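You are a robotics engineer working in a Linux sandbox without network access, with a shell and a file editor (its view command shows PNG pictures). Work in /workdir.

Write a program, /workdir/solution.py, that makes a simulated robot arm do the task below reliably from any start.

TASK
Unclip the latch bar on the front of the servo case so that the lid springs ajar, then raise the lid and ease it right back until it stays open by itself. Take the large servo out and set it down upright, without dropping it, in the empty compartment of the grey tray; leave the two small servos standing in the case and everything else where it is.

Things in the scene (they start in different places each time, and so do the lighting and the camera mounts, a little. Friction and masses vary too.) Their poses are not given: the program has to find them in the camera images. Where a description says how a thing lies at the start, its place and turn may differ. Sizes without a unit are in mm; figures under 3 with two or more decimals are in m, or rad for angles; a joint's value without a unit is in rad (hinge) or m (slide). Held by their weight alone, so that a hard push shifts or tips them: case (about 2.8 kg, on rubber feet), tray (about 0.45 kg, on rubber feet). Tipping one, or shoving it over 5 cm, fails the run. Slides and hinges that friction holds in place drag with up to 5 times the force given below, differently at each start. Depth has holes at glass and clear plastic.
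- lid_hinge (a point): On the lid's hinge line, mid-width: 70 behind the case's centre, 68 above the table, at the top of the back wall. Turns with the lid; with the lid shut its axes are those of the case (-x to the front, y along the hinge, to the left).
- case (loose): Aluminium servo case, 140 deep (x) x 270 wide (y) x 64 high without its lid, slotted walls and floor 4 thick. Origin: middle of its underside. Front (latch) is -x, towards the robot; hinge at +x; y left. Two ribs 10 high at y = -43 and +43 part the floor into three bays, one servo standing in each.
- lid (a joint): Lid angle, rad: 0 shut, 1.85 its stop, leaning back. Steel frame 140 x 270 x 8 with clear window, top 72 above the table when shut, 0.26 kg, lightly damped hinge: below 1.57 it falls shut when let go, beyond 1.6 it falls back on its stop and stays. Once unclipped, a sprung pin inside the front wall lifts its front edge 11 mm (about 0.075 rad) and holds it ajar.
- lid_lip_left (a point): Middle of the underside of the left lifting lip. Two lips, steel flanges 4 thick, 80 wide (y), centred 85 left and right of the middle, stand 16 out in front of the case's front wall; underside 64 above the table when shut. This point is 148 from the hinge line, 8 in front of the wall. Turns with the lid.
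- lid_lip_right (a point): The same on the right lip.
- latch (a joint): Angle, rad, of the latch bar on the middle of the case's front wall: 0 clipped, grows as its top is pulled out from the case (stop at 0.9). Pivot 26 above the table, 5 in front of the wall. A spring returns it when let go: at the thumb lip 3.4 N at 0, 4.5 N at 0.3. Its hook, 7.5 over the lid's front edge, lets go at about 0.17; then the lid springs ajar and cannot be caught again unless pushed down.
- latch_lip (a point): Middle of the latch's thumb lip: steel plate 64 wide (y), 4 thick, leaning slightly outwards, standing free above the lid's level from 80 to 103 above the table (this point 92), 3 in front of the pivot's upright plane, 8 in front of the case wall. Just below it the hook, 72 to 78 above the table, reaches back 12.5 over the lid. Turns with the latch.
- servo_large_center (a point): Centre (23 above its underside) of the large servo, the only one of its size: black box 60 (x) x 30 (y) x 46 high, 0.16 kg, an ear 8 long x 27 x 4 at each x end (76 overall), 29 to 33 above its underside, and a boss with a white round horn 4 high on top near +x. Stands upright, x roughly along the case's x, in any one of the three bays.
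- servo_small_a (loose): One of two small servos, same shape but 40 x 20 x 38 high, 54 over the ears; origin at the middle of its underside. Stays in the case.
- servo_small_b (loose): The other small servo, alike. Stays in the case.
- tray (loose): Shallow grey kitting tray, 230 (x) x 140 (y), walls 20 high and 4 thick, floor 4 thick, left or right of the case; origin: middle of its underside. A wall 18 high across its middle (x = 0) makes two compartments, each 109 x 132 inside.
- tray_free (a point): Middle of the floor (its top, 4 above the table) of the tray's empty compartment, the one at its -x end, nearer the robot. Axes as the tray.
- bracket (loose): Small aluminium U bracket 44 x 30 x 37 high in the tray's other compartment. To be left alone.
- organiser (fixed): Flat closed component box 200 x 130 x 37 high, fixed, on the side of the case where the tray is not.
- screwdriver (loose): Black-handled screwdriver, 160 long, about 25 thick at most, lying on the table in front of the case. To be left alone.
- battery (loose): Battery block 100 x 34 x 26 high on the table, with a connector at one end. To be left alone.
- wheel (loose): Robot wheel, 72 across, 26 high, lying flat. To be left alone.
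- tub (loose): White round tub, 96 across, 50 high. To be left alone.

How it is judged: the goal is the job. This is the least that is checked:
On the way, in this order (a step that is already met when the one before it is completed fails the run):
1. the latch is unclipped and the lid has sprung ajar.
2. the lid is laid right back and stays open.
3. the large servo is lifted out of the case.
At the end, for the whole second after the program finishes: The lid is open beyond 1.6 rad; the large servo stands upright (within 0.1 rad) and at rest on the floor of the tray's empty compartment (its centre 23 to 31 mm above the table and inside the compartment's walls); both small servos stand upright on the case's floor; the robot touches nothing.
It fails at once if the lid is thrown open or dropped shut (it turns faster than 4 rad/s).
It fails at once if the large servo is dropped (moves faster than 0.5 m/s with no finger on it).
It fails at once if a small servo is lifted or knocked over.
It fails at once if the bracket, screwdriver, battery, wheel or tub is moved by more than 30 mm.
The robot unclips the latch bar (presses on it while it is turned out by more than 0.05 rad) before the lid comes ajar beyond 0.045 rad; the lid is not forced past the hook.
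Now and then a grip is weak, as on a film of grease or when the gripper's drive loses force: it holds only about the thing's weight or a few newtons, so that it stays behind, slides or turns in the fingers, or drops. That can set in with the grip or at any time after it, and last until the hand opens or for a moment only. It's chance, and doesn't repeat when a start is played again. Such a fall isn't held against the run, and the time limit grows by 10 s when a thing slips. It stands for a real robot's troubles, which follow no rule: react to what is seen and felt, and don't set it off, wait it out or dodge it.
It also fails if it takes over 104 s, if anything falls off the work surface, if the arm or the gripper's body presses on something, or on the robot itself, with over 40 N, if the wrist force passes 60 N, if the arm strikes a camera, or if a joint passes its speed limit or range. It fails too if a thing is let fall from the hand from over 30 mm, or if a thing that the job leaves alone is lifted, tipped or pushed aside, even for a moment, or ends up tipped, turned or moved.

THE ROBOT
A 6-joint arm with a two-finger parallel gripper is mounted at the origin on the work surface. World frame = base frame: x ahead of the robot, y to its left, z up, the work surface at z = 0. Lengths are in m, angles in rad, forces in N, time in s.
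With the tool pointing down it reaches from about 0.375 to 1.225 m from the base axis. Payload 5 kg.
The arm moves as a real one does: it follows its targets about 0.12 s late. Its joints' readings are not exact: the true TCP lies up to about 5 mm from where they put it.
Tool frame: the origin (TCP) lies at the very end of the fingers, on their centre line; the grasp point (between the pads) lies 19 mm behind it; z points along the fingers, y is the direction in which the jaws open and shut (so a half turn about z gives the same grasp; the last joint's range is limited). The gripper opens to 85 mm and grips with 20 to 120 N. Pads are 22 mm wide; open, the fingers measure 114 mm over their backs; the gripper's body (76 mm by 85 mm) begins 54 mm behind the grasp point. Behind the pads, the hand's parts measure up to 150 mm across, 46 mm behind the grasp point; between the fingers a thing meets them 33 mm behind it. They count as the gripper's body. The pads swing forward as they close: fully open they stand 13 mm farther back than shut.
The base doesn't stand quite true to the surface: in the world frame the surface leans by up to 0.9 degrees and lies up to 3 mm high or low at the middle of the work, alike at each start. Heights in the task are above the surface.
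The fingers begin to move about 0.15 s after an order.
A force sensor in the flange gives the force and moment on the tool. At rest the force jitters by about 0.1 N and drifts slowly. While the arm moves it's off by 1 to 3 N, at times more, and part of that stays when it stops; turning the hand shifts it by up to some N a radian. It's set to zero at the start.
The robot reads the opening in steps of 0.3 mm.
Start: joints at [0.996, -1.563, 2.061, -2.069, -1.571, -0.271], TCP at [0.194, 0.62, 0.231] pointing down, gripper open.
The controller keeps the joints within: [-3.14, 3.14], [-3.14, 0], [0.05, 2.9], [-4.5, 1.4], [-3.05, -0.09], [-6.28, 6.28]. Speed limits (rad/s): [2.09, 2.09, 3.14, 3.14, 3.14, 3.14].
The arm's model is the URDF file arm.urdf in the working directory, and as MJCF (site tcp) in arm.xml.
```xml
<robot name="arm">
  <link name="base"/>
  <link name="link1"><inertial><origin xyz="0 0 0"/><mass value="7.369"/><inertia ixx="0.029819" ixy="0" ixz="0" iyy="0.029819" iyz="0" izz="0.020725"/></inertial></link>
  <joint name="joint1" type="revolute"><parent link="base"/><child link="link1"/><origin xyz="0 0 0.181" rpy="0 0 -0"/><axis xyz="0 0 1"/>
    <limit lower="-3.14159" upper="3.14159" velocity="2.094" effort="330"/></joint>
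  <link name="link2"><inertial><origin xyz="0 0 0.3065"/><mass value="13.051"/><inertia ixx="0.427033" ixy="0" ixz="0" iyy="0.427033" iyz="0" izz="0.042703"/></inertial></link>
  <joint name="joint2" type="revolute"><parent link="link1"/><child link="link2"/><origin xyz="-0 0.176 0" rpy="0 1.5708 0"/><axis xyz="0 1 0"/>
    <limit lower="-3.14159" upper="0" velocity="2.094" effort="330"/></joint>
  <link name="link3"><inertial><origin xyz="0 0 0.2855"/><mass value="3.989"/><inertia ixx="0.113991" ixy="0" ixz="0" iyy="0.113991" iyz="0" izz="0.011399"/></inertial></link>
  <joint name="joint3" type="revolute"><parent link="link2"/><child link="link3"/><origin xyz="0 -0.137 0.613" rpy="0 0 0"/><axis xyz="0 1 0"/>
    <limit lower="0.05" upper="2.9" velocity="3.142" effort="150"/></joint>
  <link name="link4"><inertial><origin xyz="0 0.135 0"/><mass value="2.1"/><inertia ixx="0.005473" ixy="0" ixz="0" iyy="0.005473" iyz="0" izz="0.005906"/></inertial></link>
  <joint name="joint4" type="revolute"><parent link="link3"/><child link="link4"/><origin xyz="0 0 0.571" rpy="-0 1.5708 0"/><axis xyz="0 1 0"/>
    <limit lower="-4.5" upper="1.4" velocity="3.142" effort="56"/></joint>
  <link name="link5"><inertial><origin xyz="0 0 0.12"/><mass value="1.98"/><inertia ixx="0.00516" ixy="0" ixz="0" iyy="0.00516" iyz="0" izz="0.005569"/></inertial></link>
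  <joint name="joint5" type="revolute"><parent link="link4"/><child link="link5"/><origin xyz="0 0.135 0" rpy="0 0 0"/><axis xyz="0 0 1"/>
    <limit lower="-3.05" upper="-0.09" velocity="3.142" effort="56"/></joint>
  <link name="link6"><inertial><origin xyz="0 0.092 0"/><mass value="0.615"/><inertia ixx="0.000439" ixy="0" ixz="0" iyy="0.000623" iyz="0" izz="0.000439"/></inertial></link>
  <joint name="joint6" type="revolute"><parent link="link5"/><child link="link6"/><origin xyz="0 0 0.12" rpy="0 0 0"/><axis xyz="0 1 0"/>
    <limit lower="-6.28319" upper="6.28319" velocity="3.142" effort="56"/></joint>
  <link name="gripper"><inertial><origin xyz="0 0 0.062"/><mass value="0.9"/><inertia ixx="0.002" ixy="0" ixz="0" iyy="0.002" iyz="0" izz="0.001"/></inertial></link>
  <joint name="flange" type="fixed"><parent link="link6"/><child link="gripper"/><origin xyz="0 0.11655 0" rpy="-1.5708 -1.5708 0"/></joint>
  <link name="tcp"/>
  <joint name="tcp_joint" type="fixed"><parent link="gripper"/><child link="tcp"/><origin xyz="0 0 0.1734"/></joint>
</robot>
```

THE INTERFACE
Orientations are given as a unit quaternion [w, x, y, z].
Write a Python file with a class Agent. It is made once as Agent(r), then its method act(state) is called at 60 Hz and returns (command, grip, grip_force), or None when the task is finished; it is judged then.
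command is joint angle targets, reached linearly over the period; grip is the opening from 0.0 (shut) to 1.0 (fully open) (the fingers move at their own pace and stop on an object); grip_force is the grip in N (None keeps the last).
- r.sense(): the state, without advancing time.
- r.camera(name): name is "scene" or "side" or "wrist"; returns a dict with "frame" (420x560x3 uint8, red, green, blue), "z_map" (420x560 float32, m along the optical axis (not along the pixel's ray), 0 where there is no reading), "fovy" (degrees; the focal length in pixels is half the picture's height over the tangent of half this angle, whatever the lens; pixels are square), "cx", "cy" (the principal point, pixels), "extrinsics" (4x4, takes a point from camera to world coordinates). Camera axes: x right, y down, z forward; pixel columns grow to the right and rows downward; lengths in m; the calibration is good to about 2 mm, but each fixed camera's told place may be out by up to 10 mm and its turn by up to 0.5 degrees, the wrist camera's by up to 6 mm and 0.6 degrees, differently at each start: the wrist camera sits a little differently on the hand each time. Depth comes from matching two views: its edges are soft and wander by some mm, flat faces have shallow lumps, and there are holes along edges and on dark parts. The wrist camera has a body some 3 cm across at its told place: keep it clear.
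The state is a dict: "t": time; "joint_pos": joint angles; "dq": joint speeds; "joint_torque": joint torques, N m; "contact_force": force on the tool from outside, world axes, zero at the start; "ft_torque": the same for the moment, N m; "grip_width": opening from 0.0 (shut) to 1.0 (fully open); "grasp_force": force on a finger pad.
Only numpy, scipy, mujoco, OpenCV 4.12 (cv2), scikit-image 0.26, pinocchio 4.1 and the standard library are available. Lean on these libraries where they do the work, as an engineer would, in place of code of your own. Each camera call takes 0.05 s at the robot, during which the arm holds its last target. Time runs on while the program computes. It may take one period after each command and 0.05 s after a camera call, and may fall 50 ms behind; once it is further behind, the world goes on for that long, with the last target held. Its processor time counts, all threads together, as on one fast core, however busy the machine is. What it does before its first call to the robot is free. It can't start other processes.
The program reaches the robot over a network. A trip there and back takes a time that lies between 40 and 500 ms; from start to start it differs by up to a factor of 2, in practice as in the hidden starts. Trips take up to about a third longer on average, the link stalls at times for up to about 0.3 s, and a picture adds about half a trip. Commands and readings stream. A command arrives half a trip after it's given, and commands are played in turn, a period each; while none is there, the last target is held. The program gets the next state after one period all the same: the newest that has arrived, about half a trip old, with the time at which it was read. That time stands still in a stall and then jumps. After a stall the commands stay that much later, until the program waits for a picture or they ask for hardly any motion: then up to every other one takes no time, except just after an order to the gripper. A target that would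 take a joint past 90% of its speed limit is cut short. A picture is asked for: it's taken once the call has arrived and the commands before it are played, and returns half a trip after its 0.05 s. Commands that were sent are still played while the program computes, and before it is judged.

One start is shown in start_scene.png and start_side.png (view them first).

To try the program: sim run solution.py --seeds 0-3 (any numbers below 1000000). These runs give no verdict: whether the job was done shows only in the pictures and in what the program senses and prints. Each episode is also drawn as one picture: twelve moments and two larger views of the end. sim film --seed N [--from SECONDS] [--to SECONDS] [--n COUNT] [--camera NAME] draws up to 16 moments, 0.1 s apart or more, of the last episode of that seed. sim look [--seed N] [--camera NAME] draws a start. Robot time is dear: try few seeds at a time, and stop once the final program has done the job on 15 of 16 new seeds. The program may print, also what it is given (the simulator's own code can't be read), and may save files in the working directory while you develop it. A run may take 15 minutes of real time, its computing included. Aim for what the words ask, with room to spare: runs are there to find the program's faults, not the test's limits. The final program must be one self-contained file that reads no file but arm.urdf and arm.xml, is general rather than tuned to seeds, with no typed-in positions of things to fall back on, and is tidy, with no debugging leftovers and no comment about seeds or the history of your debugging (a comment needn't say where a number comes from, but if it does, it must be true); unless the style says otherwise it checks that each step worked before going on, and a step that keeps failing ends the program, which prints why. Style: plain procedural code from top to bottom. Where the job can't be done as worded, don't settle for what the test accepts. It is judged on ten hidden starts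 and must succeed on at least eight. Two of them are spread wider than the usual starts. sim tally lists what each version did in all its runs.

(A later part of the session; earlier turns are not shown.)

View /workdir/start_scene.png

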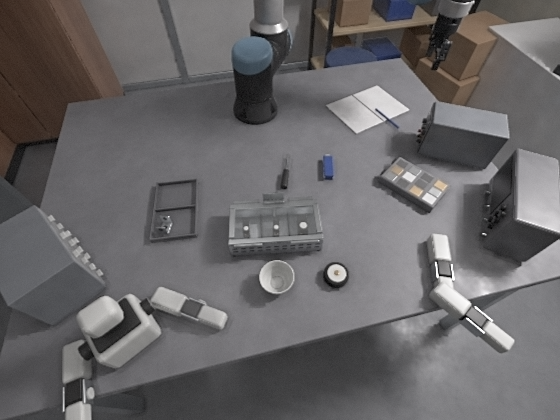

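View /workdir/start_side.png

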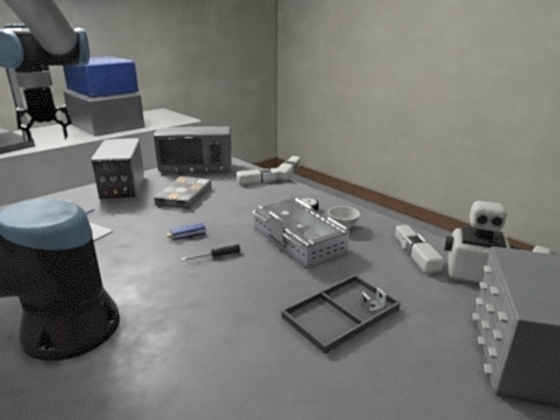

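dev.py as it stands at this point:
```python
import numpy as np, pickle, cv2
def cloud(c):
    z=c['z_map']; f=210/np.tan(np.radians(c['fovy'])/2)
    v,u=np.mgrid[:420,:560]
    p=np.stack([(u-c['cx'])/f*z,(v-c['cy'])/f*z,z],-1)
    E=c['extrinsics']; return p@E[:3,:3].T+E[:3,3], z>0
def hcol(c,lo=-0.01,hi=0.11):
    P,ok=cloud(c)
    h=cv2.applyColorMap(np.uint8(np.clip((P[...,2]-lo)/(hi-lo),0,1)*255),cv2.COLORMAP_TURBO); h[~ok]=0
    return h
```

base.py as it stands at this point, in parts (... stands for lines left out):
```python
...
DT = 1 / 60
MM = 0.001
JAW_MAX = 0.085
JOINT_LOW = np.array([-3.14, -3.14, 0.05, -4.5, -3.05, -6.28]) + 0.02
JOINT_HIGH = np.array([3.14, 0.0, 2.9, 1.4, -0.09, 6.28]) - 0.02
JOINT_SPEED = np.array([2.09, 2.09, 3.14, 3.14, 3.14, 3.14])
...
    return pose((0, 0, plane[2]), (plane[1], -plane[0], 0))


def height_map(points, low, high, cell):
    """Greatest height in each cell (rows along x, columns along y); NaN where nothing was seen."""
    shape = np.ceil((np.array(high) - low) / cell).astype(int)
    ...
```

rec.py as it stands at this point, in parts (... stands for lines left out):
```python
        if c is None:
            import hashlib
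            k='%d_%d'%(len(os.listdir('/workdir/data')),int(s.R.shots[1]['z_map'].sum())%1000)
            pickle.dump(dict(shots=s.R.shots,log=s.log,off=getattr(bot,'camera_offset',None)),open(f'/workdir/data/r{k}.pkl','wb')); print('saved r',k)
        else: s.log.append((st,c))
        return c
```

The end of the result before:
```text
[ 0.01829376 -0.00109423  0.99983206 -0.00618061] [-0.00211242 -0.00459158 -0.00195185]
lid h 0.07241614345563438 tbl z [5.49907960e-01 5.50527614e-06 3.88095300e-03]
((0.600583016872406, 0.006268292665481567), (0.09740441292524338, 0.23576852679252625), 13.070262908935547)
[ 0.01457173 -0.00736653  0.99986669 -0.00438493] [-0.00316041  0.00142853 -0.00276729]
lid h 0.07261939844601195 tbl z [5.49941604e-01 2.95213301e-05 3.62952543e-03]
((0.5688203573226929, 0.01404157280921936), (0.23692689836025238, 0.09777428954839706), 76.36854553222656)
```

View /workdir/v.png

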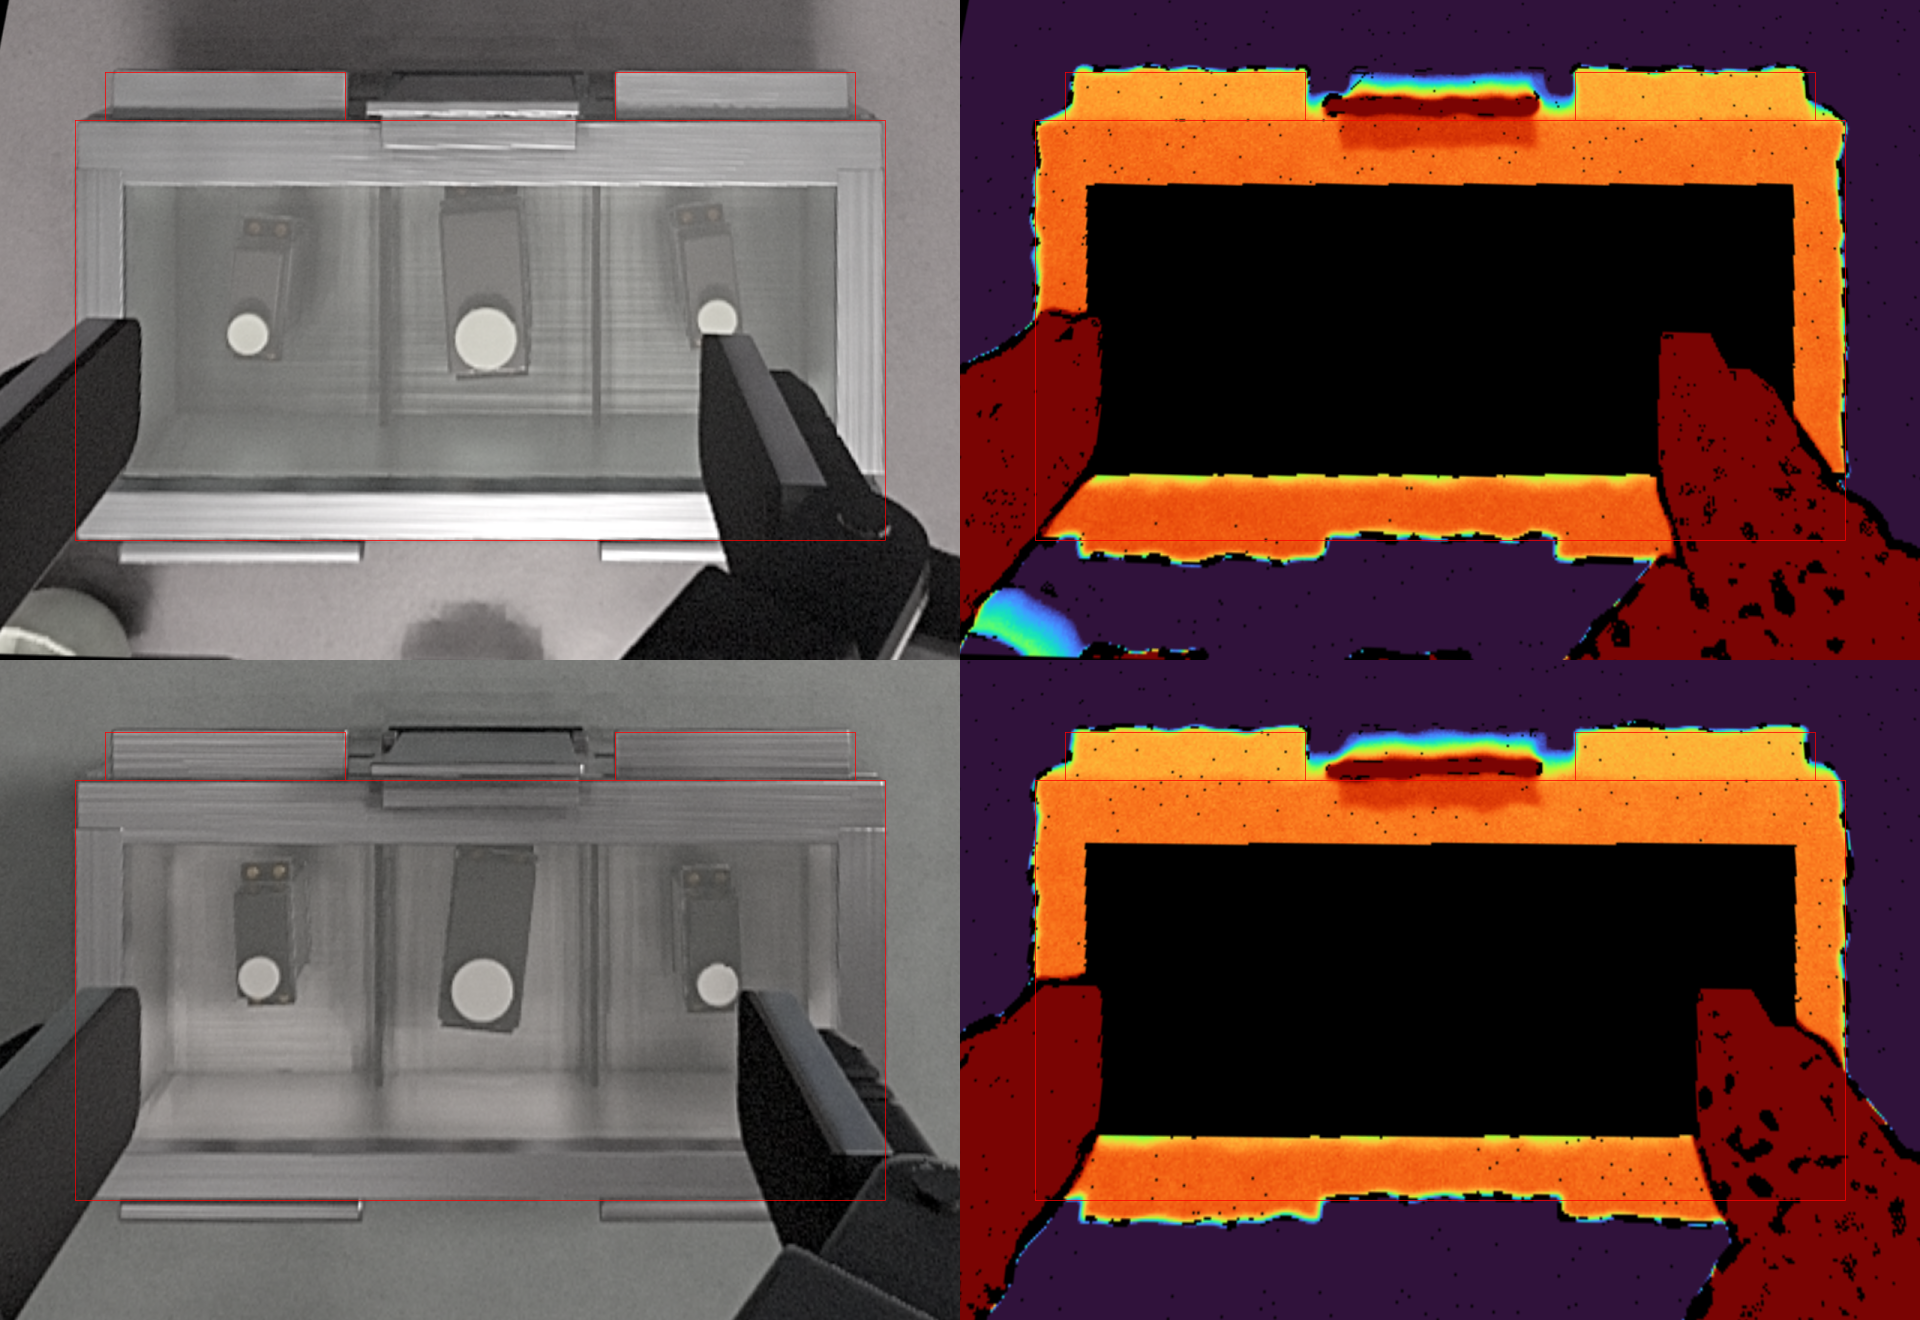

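```bash
cd /workdir; python - <<'E'
s=open('base.py').read()
i=s.index('def height_map')
s=s[:i]+'''def look():
    """Take a wrist picture at rest; returns its world points and their grey values."""
    yield from settle()
    shot = bot.link.camera("wrist")
    points, valid = cloud(shot)
    return points[valid] - fk(bot.q)[:3, :3] @ bot.camera_offset, shot["frame"][valid].max(axis=1)


def off_hand(points):
    """Mask of the points that are not on the hand."""
    x, y, z = local(fk(bot.q), points).T
    return (z > 0.015) | ~rect(x, y, 0.1, 0.1)


def top_view(points, half_x, half_y, cell):
    """Greatest height in each cell about the origin (rows along x); NaN where nothing was seen."""
    half = np.round(np.array([half_x, half_y]) / cell).astype(int)
    index = np.round(points[:, :2] / cell).astype(int) + half
    inside = np.all((index >= 0) & (index <= 2 * half), axis=1)
    heights = np.full(2 * half + 1, np.nan, np.float32)
    np.fmax.at(heights, tuple(index[inside].T), points[inside, 2].astype(np.float32))
    return heights


def best_match(image, cell, pattern, reach, yaws):
    """Slide and turn pattern(x, y) over a top view; returns the best score and its pose."""
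    n = int(reach / cell)
    x, y = np.mgrid[-n:n + 1, -n:n + 1] * cell
    best = -np.inf, None
    for yaw in yaws:
        c, s = np.cos(yaw), np.sin(yaw)
        on, off = pattern(c * x + s * y, c * y - s * x)
        kernel = np.float32(on / on.sum() - off / off.sum())
        score = cv2.filter2D(np.float32(image), -1, kernel, borderType=cv2.BORDER_CONSTANT)
        peak = np.array(np.unravel_index(np.argmax(score), score.shape))
        if score.max() > best[0]:
            best = score.max(), pose((*(peak - np.array(score.shape) // 2) * cell, 0), (0, 0, yaw))
    return best


def rect(x, y, half_x, half_y):
    return (np.abs(x) <= half_x) & (np.abs(y) <= half_y)


def lid_frame_pattern(x, y):
    frame = rect(x, y, 0.070, 0.135) & ~rect(x, y, 0.052, 0.117)
    around = rect(x, y, 0.11, 0.165) & ~rect(x, y, 0.09, 0.145)
    return frame, around | rect(x, y, 0.04, 0.1)


def lid_outline_pattern(x, y):
    def lid(grow):
        return rect(x, y, 0.070 + grow, 0.135 + grow) | rect(x + 0.07, np.abs(y) - 0.085, 0.016 + grow, 0.04 + grow)
    plain = (x < 0.06) & (np.abs(y) > 0.045)        # away from the hinges and the latch
    return lid(0) & ~lid(-0.008) & plain, lid(0.008) & ~lid(0) & plain


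def tray_pattern(x, y):
    walls = rect(x, y, 0.118, 0.073) & ~rect(np.abs(x) - 0.0565, y, 0.051, 0.063)
    around = rect(x, y, 0.138, 0.093) & ~rect(x, y, 0.124, 0.079)
    return walls, around | rect(x + 0.0565, y, 0.044, 0.056)


def servo_top_pattern(x, y):
    top = rect(x, y, 0.030, 0.015)
    return top, rect(x, y, 0.040, 0.025) & ~top


def frame_on_table(points, guess):
    """The pose `guess`, put on the table's surface as the points show it."""
    table = table_frame(points[np.linalg.norm(points[:, :2] - guess[:2, 3], axis=1) < 0.6])
    return table @ pose((*local(table, guess[:3, 3])[:2], 0), (0, 0, yaw_of(guess)))


def survey():
    """Rough poses of the case and the tray, from the scene camera."""
    points, valid = cloud(bot.link.camera("scene"))
    points = points[valid]
    middle = frame_on_table(points, pose((0.6, 0, 0)))      # the middle of the arm's reach
    heights = top_view(local(middle, points), 0.38, 0.75, 0.006)
    yaws = np.arange(-0.96, 0.97, 0.08)
    case_score, case = best_match(np.abs(heights - 0.072) < 0.012, 0.006, lid_frame_pattern, 0.2, yaws)
    tray_score, tray = best_match(np.clip(np.nan_to_num(heights) / 0.012, 0, 1), 0.006, tray_pattern, 0.17, yaws)
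    print("survey", case_score, tray_score, (middle@case)[:2,3], yaw_of(case), (middle@tray)[:2,3], yaw_of(tray)) #DBG
    if case_score < 0.4 or tray_score < 0.25:
        raise Failed("the scene camera does not show both the case and the tray")
    return middle @ case, middle @ tray


def locate_case(rough):
    yield from swing(rough @ hand_down((-0.03, 0, 0.23)))
    points, _ = yield from look()
    rough = frame_on_table(points, rough)
    heights = top_view(local(rough, points[off_hand(points)]), 0.13, 0.18, 0.0015)
    score, fix = best_match(np.abs(heights - 0.072) < 0.015, 0.0015, lid_outline_pattern, 0.18, np.arange(-0.1, 0.101, 0.0125))
    print("case", score, fix[:2,3], yaw_of(fix)) #DBG
    if score < 0.4:
        raise Failed("the wrist camera does not show the lid's outline")
    return rough @ fix


def locate_tray(rough):
    yield from swing(rough @ hand_down((-0.02, 0, 0.2)))
    points, _ = yield from look()
    rough = frame_on_table(points, rough)
    heights = top_view(local(rough, points[off_hand(points)]), 0.16, 0.12, 0.002)
    score, fix = best_match(heights > 0.01, 0.002, tray_pattern, 0.17, np.arange(-0.16, 0.161, 0.02))
    print("tray", score, fix[:2,3], yaw_of(fix)) #DBG
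    if score < 0.3:
        raise Failed("the wrist camera does not show the tray's walls")
    return rough @ fix


def lid_angle(case, points):
    """The angle about the hinge at which the points show the lid's frame, or NaN."""
    x, y, z = (local(case, points[off_hand(points)]) - HINGE).T
    radius, angle = np.hypot(x, z), np.arctan2(z, -x)
    frame = (radius > 0.07) & (radius < 0.134) & (np.abs(y) > 0.04) & (np.abs(y) < 0.135) & (angle > -0.01) & (angle < 2.2)
    return mode(angle[frame] - 0.004 / radius[frame], 0.02) if frame.sum() > 50 else np.nan

'''
s=s.replace("JOINT_LOW =","HINGE = np.array([0.070, 0, 0.068])      # in the case's frame\nJOINT_LOW =",1)
open('base.py','w').write(s)
E
cat > job2.py <<'E'

def set_jaws(width):
    bot.width = width
    for _ in fractions(2.0):
        yield from tick()
        if abs(bot.state["grip_width"] * JAW_MAX - width) < 0.002:
            return

def unclip(case):
    bot.width = 0.0
    for depth, pull in ((0.090, 0.020), (0.088, 0.025), (0.088, 0.029)):
        touch = -0.076 + 0.011
        yield from move(case @ hand_down((touch + 0.010, 0, 0.12)))
        yield from move(case @ hand_down((touch + 0.010, 0, depth)), 0.05)
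        yield from move(case @ hand_down((touch - pull, 0, depth)), 0.02)
        yield from wait(0.4)
        yield from move(case @ hand_down((touch + 0.004, 0, depth + 0.005)), 0.03)
        yield from move(case @ hand_down((touch + 0.02, 0, 0.17)))
        points, _ = yield from look()
        angle = lid_angle(case, points)
        print("lid", angle, bot.state['t'])
        if angle > 0.045:
            return angle
    raise Failed("the lid does not spring ajar")

REACH_IN = 0.019
def cradle(case, side, angle, pitch, width, below=0.0, back=0.0):
    lip = apply(pose(HINGE, (0, angle, 0)), (-0.156, side * 0.085, -0.004))
    tool = pose(lip, (0, pitch - np.pi / 2, 0)) @ hand_down((0, 0, 0), -np.pi / 2)
    return case @ tool @ pose((0, width / 2 - below, REACH_IN + pad_setback(width) - back))

def raise_lid(case, ajar):
    side = max((-1, 1), key=lambda s: np.linalg.norm(apply(case, (-0.25, s * 0.085, 0))[:2]))
    first, last = np.radians(60), 1.69
    bot.width = 0.065
    yield from swing(cradle(case, side, ajar, first, bot.width, 0.006, 0.075))
    yield from move(cradle(case, side, ajar, first, bot.width, 0.006), 0.06)
    print(bot.q.round(2))
    yield from settle(); bot.link.camera("wrist"); bot.link.camera("side")
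    yield from move(cradle(case, side, ajar + 0.03, first, bot.width), 0.015)
    for s in fractions(5.0):
        angle = ajar + 0.03 + ease(s) * (last - ajar - 0.03)
        pitch = first + ease(s) ** 1.5 * (last - first)
        skew = max(pitch - angle, 0)
        bot.width = min(0.065, (REACH_IN + 0.012) * np.tan(skew) + 0.008 / np.cos(skew) + 0.006)
        yield from step_to(cradle(case, side, angle, pitch, bot.width))
    yield from settle(); bot.link.camera("wrist")
    narrow = bot.width
    for s in fractions(1.8):
        bot.width = narrow + ease(s) * 0.032
        yield from step_to(cradle(case, side, last, last, bot.width))
    yield from wait(0.3)
    yield from move(cradle(case, side, last, last, bot.width, back=0.07), 0.08)
    bot.width = JAW_MAX
    yield from swing(case @ hand_down((-0.02, 0, 0.26)))
    yield from settle()
    points, valid = cloud(bot.link.camera("scene"))
    print("lid", lid_angle(case, points[valid]), bot.state['t'])

def job():
    bot.camera_offset = wrist_camera_offset()
    case, tray = survey()
    yield from move(pose((0, 0, 0.08)) @ fk(bot.q), 0.2)
    case = yield from locate_case(case)
    ajar = yield from unclip(case)
    yield from raise_lid(case, ajar)
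    tray = yield from locate_tray(tray)
    yield from swing(case @ hand_down((0.0, 0, 0.17)))
    points, grey = yield from look()
    heights = top_view(local(case, points[off_hand(points)]), 0.064, 0.128, 0.001)
    score, fix = best_match(np.abs(heights - 0.053) < 0.006, 0.001, servo_top_pattern, 0.048, np.arange(-0.5, 0.51, 0.03))
    print("servo", score, fix[:2,3], yaw_of(fix))
    servo = case @ fix @ pose((0,0,0.004))
    bot.width = 0.044
    yield from move(servo @ hand_down((0, 0, 0.085)))
    yield from look()
    yield from move(servo @ hand_down((0, 0, 0.024)), 0.06)
    yield from settle()
    bot.width, bot.grip_force = 0.0, 40
    yield from wait(1.0)
    yield from look()
    yield from move(servo @ hand_down((0, 0, 0.104)), 0.08)
    yield from look()
    goal = tray @ pose((-0.0565, 0, 0.004))
    side = np.sign(local(case, goal[:3,3])[1])
    yield from move(case @ hand_down((0, side*0.18, 0.108)), 0.2)
    yield from move(goal @ hand_down((0, 0, 0.024+0.035)), 0.2)
    yield from look()
    yield from move(goal @ hand_down((0, 0, 0.024+0.003)), 0.05)
    yield from settle()
    f0 = bot.state['contact_force'][2]
    for s in fractions(2.5):
        yield from step_to(goal @ hand_down((0, 0, 0.027-0.0075*s)))
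        if bot.state['contact_force'][2] - f0 > 3: break
    print('touch', local(goal, fk(bot.state['joint_pos'])[:3,3]), bot.state['t'])
    yield from wait(0.5)
    yield from set_jaws(0.055)
    yield from move(goal @ hand_down((0, 0, 0.12)), 0.1)
    yield from look()
E
cat base.py job2.py tail.py rec.py > try.py; sim run try.py --seeds 0
```

```text
seed 0: ran (47.47 s, 1.15 s of it while the program computed)
  peaks (forces smoothed over 0.04 s; joint_speed as a share of its limit): {'wrist_N': 18.13, 'joint_speed': 0.64}
  printed:
    survey 0.9317748 0.6358034 [0.56397846 0.01789913] -0.2400000000000003 [ 0.53398201 -0.43808424] 0.15999999999999945
    case 0.7313108 [ 0.006 -0.003] -2.7755575615628914e-17
    lid 0.07957301302076344 10.2833
    [-0.08 -1.45  2.65 -3.3  -1.66 -1.43]
    lid 1.6321095713524891 26.3083
    tray 0.7732584 [ 0.014 -0.004] -0.020000000000000073
    servo 0.88041395 [-0.007  0.002] -0.13999999999999968
    touch [-4.29571123e-05  8.64243396e-05  2.47156472e-02] 43.1
    saved r 6_664
seed 0 drawn, picture: /workdir/pics/film_7_0.png
1 run
```

View /workdir/pics/film_7_0.png

```bash
cd /workdir; cat > show.py <<'E'
import sys,glob,pickle
from dev import *
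def load(k): return pickle.load(open(glob.glob(f'data/r{k}.pkl')[0],'rb'))
def plot(d,t0=0,t1=200,out='p.png'):
    import base
    L=[x for x in d['log'] if t0<=x[0]['t']<=t1];t=np.array([x[0]['t'] for x in L])
    ser=[np.array([x[0]['contact_force'] for x in L]),np.array([x[0]['ft_torque'] for x in L]),np.array([[x[0]['grip_width']*85,x[1][1]*85,x[0]['grasp_force']] for x in L]),np.array([[base.fk(x[0]['joint_pos'])[2,3]*1e3,base.fk(x[1][0])[2,3]*1e3] for x in L])]
    W,H=1800,260;ims=[]
    for s,nm in zip(ser,('F xyz','M','width cmd graspF','z zcmd')):
        im=np.full((H,W,3),255,np.uint8);lo,hi=s.min(),s.max()+1e-6
        X=lambda a:(a-t[0])/(t[-1]-t[0])*(W-60)+50;Y=lambda a:H-15-(a-lo)/(hi-lo)*(H-30)
        for g in range(int(t[0])+1,int(t[-1])+1):
            cv2.line(im,(int(X(g)),0),(int(X(g)),H),(225,)*3);cv2.putText(im,str(g),(int(X(g)),H-2),0,.35,(0,0,0))
        for g in np.linspace(lo,hi,6): cv2.line(im,(50,int(Y(g))),(W,int(Y(g))),(225,)*3);cv2.putText(im,'%.2f'%g,(0,int(Y(g))),0,.4,(0,0,0))
        for k in range(s.shape[1]): cv2.polylines(im,[np.int32(np.c_[X(t),Y(s[:,k])])],False,[(0,0,220),(0,160,0),(220,0,0)][k])
        cv2.putText(im,nm,(60,12),0,.5,(0,0,0));ims.append(im)
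    cv2.imwrite(out,np.vstack(ims))
def shots(d,idx,out='v.png'):
    ims=[]
    for i in idx:
        c=d['shots'][i];a=np.vstack([c['frame'][...,::-1],hcol(c,0,.14)]);cv2.putText(a,'%d t=%.1f'%(i,c['t']),(5,20),0,.7,(0,255,255),2);ims.append(a)
    while len(ims)%4: ims.append(ims[0]*0)
    cv2.imwrite(out,cv2.resize(np.vstack([np.hstack(ims[i:i+4]) for i in range(0,len(ims),4)]),None,fx=.8,fy=.8,interpolation=cv2.INTER_AREA))
E
python -c "
from show import *
d=load('6_664');plot(d);print(len(d['shots']));shots(d,[4,5,6,7,9,10,12,13])"; sim film --seed 0 --from 12 --to 25 --n 16 --camera side
```

View /workdir/p.png

View /workdir/v.png

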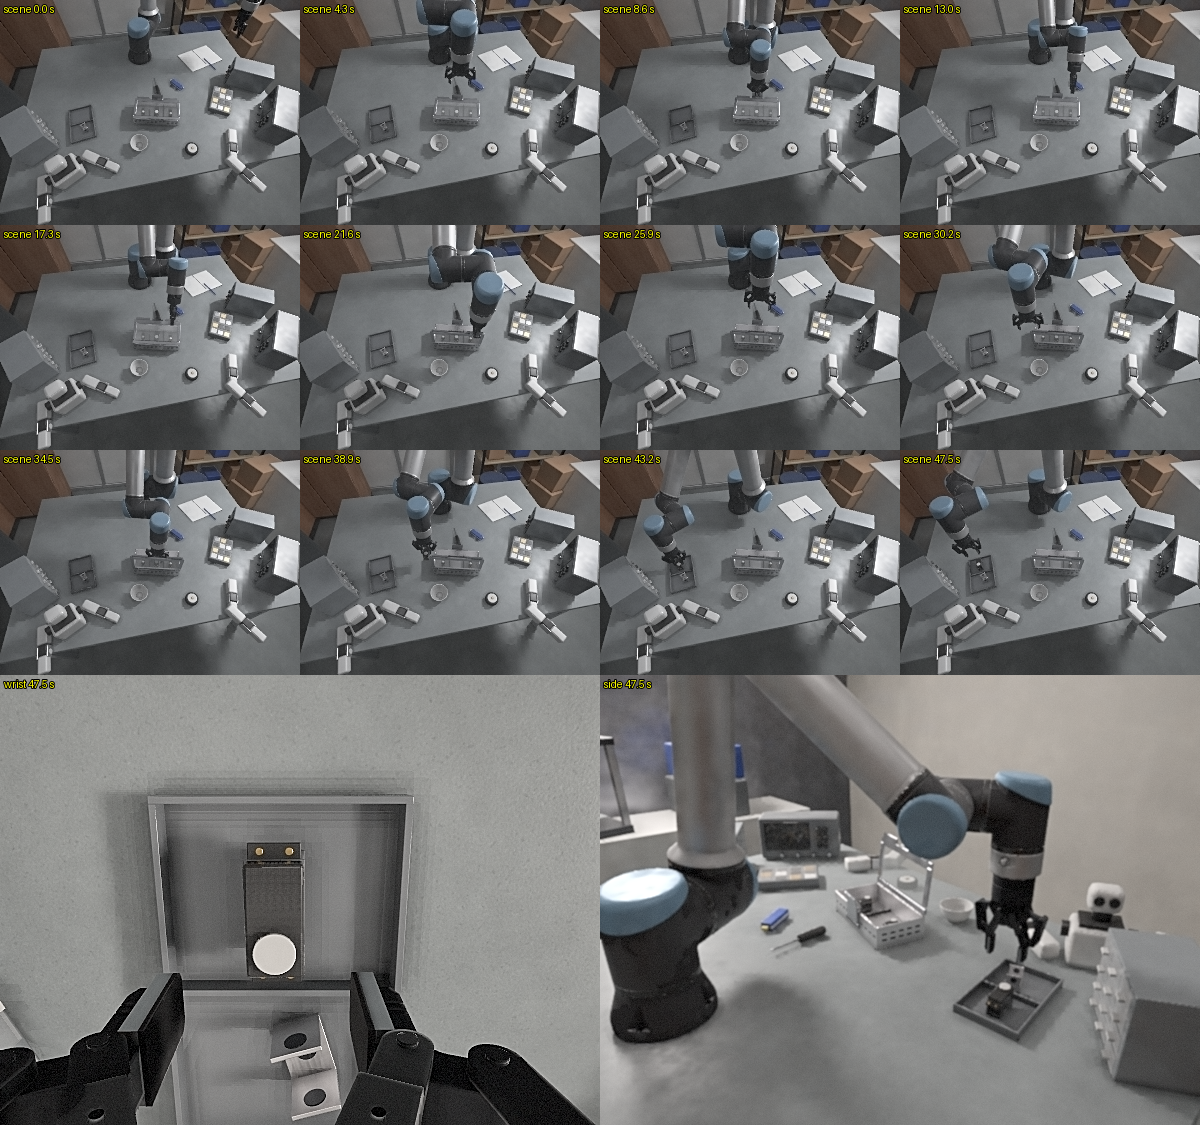

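```text
15
picture: /workdir/pics/part_0_0.png
```

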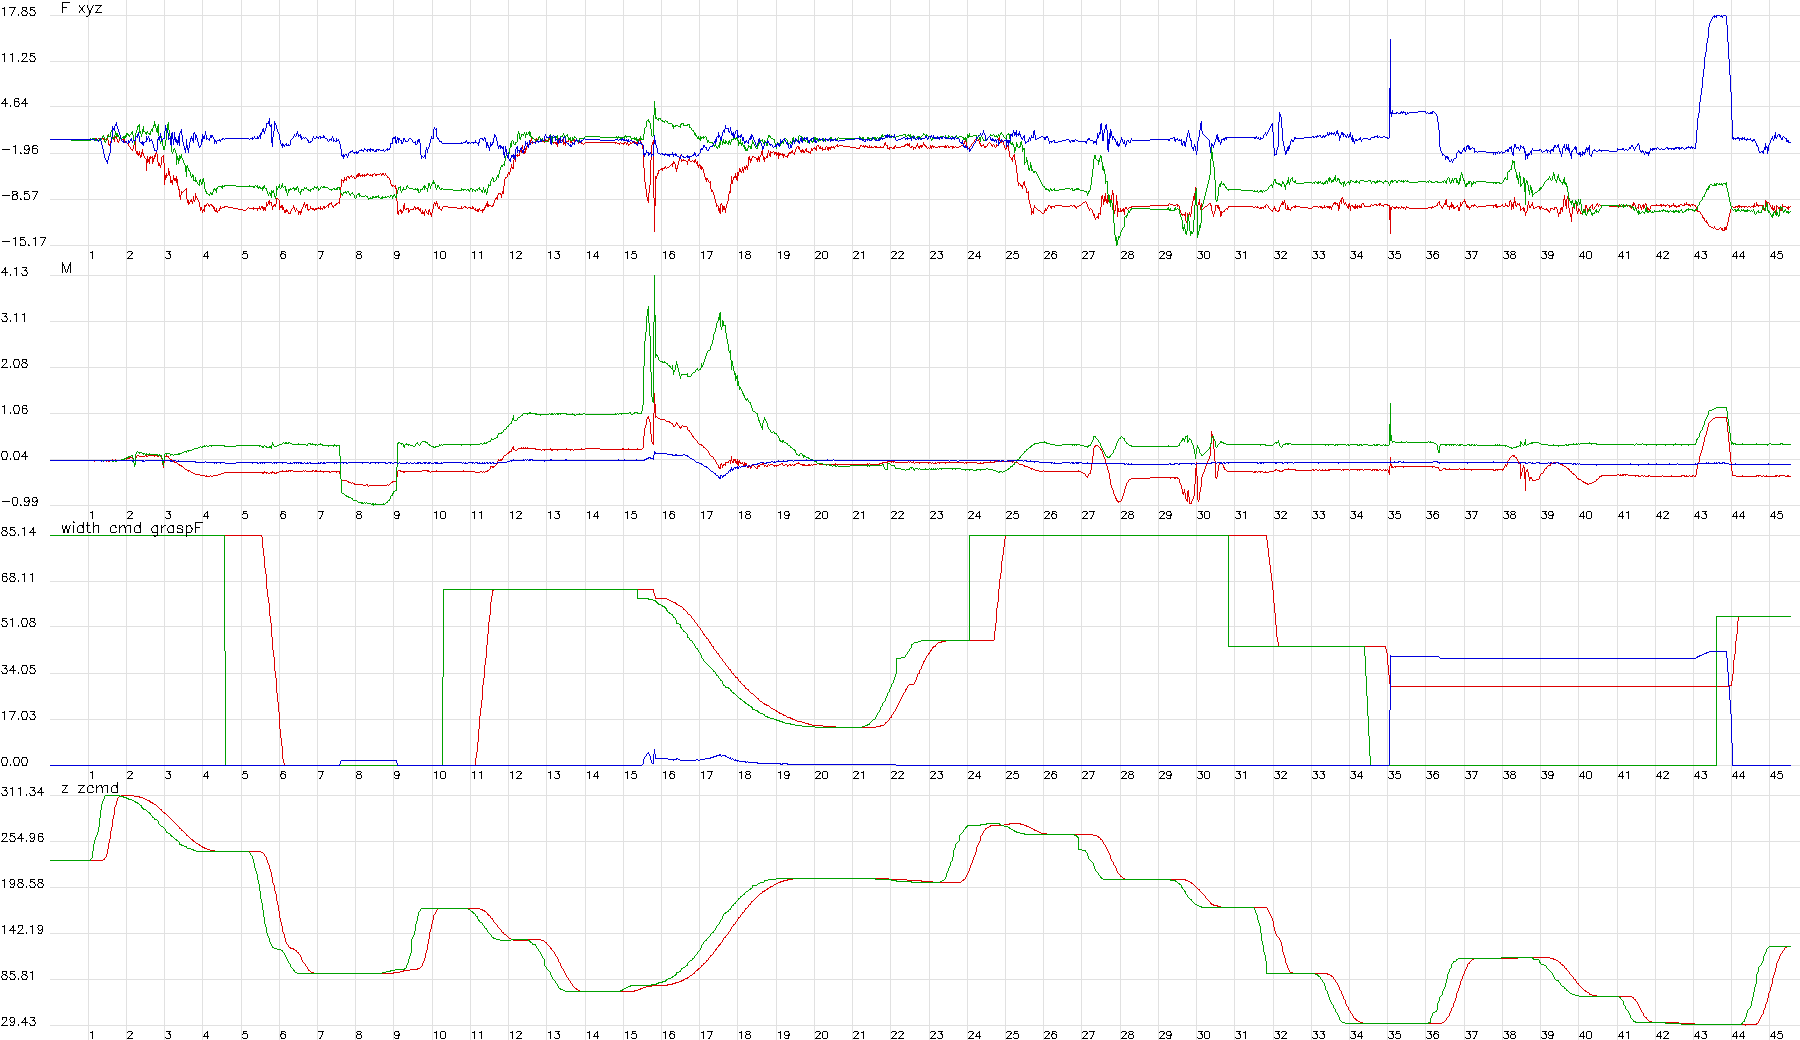

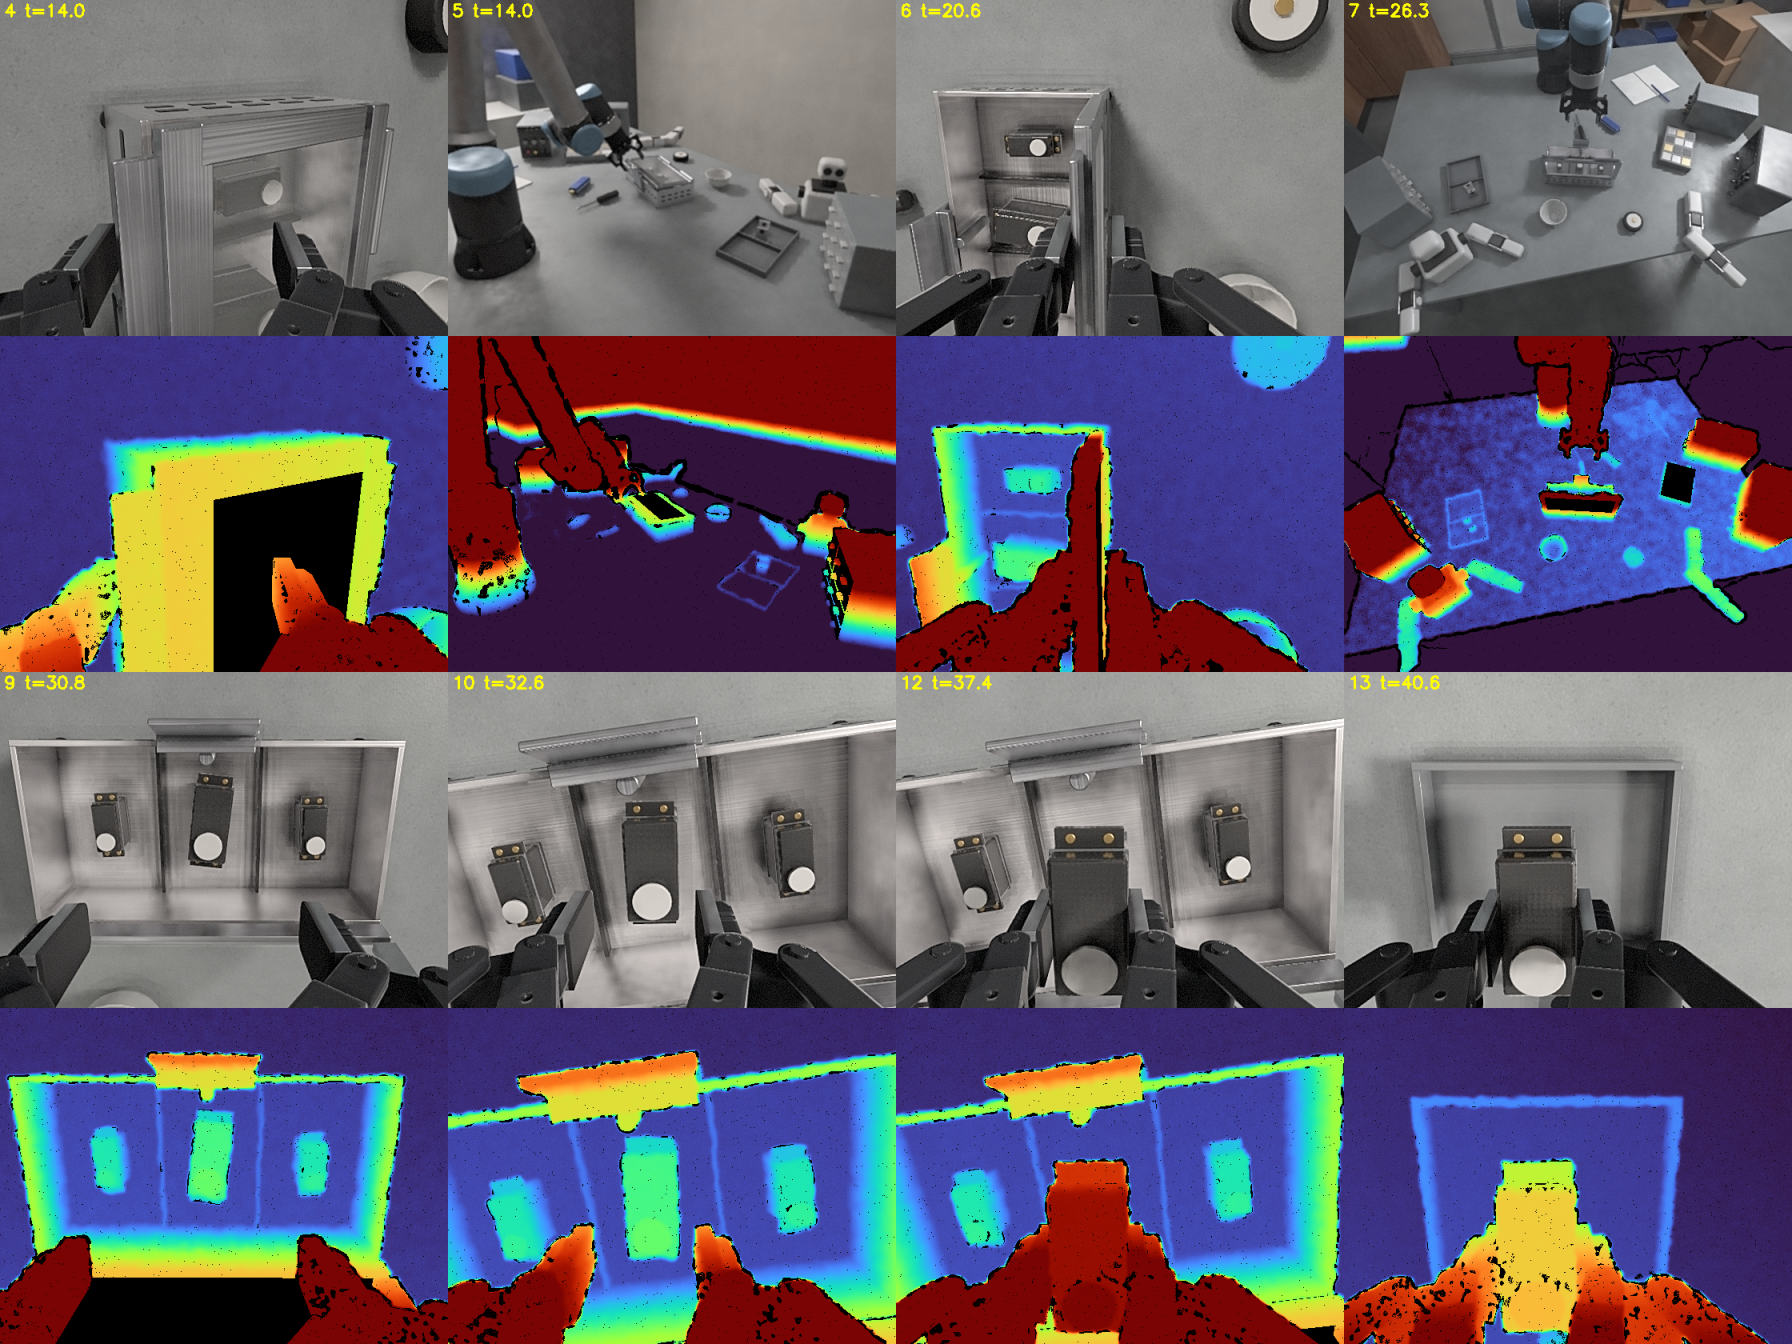

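View /workdir/pics/part_0_0.png

```bash
cd /workdir; python - <<'E'
from show import *
from base import *
d=load('6_664')
rows=[]
for i in (10,11,12,13,14):
    c=d['shots'][i];P,ok=cloud(c);p=(local(fk(c['q']),P[ok])-d['off'])*1000
    def pl(a,b,ra,rb,k=4):
        im=np.zeros((int((rb[1]-rb[0])*k),int((ra[1]-ra[0])*k),3),np.uint8)
        for g in range(-200,200,10):
            i=int((g-rb[0])*k);j=int((g-ra[0])*k)
            if 0<=i<im.shape[0]: im[i]=(0,0,150) if g==0 else 60
            if 0<=j<im.shape[1]: im[:,j]=(0,0,150) if g==0 else 60
        i=((b-rb[0])*k).astype(int);j=((a-ra[0])*k).astype(int);s=(i>=0)&(i<im.shape[0])&(j>=0)&(j<im.shape[1]);im[i[s],j[s]]=255
        return im
    s=abs(p[:,1])<12;s2=abs(p[:,0])<20
    rows.append(np.vstack([pl(p[s,0],p[s,2],(-50,50),(-60,130)),pl(p[s2,1],p[s2,2],(-50,50),(-60,130))]))
cv2.imwrite('v.png',np.hstack(rows))
E
```

View /workdir/v.png

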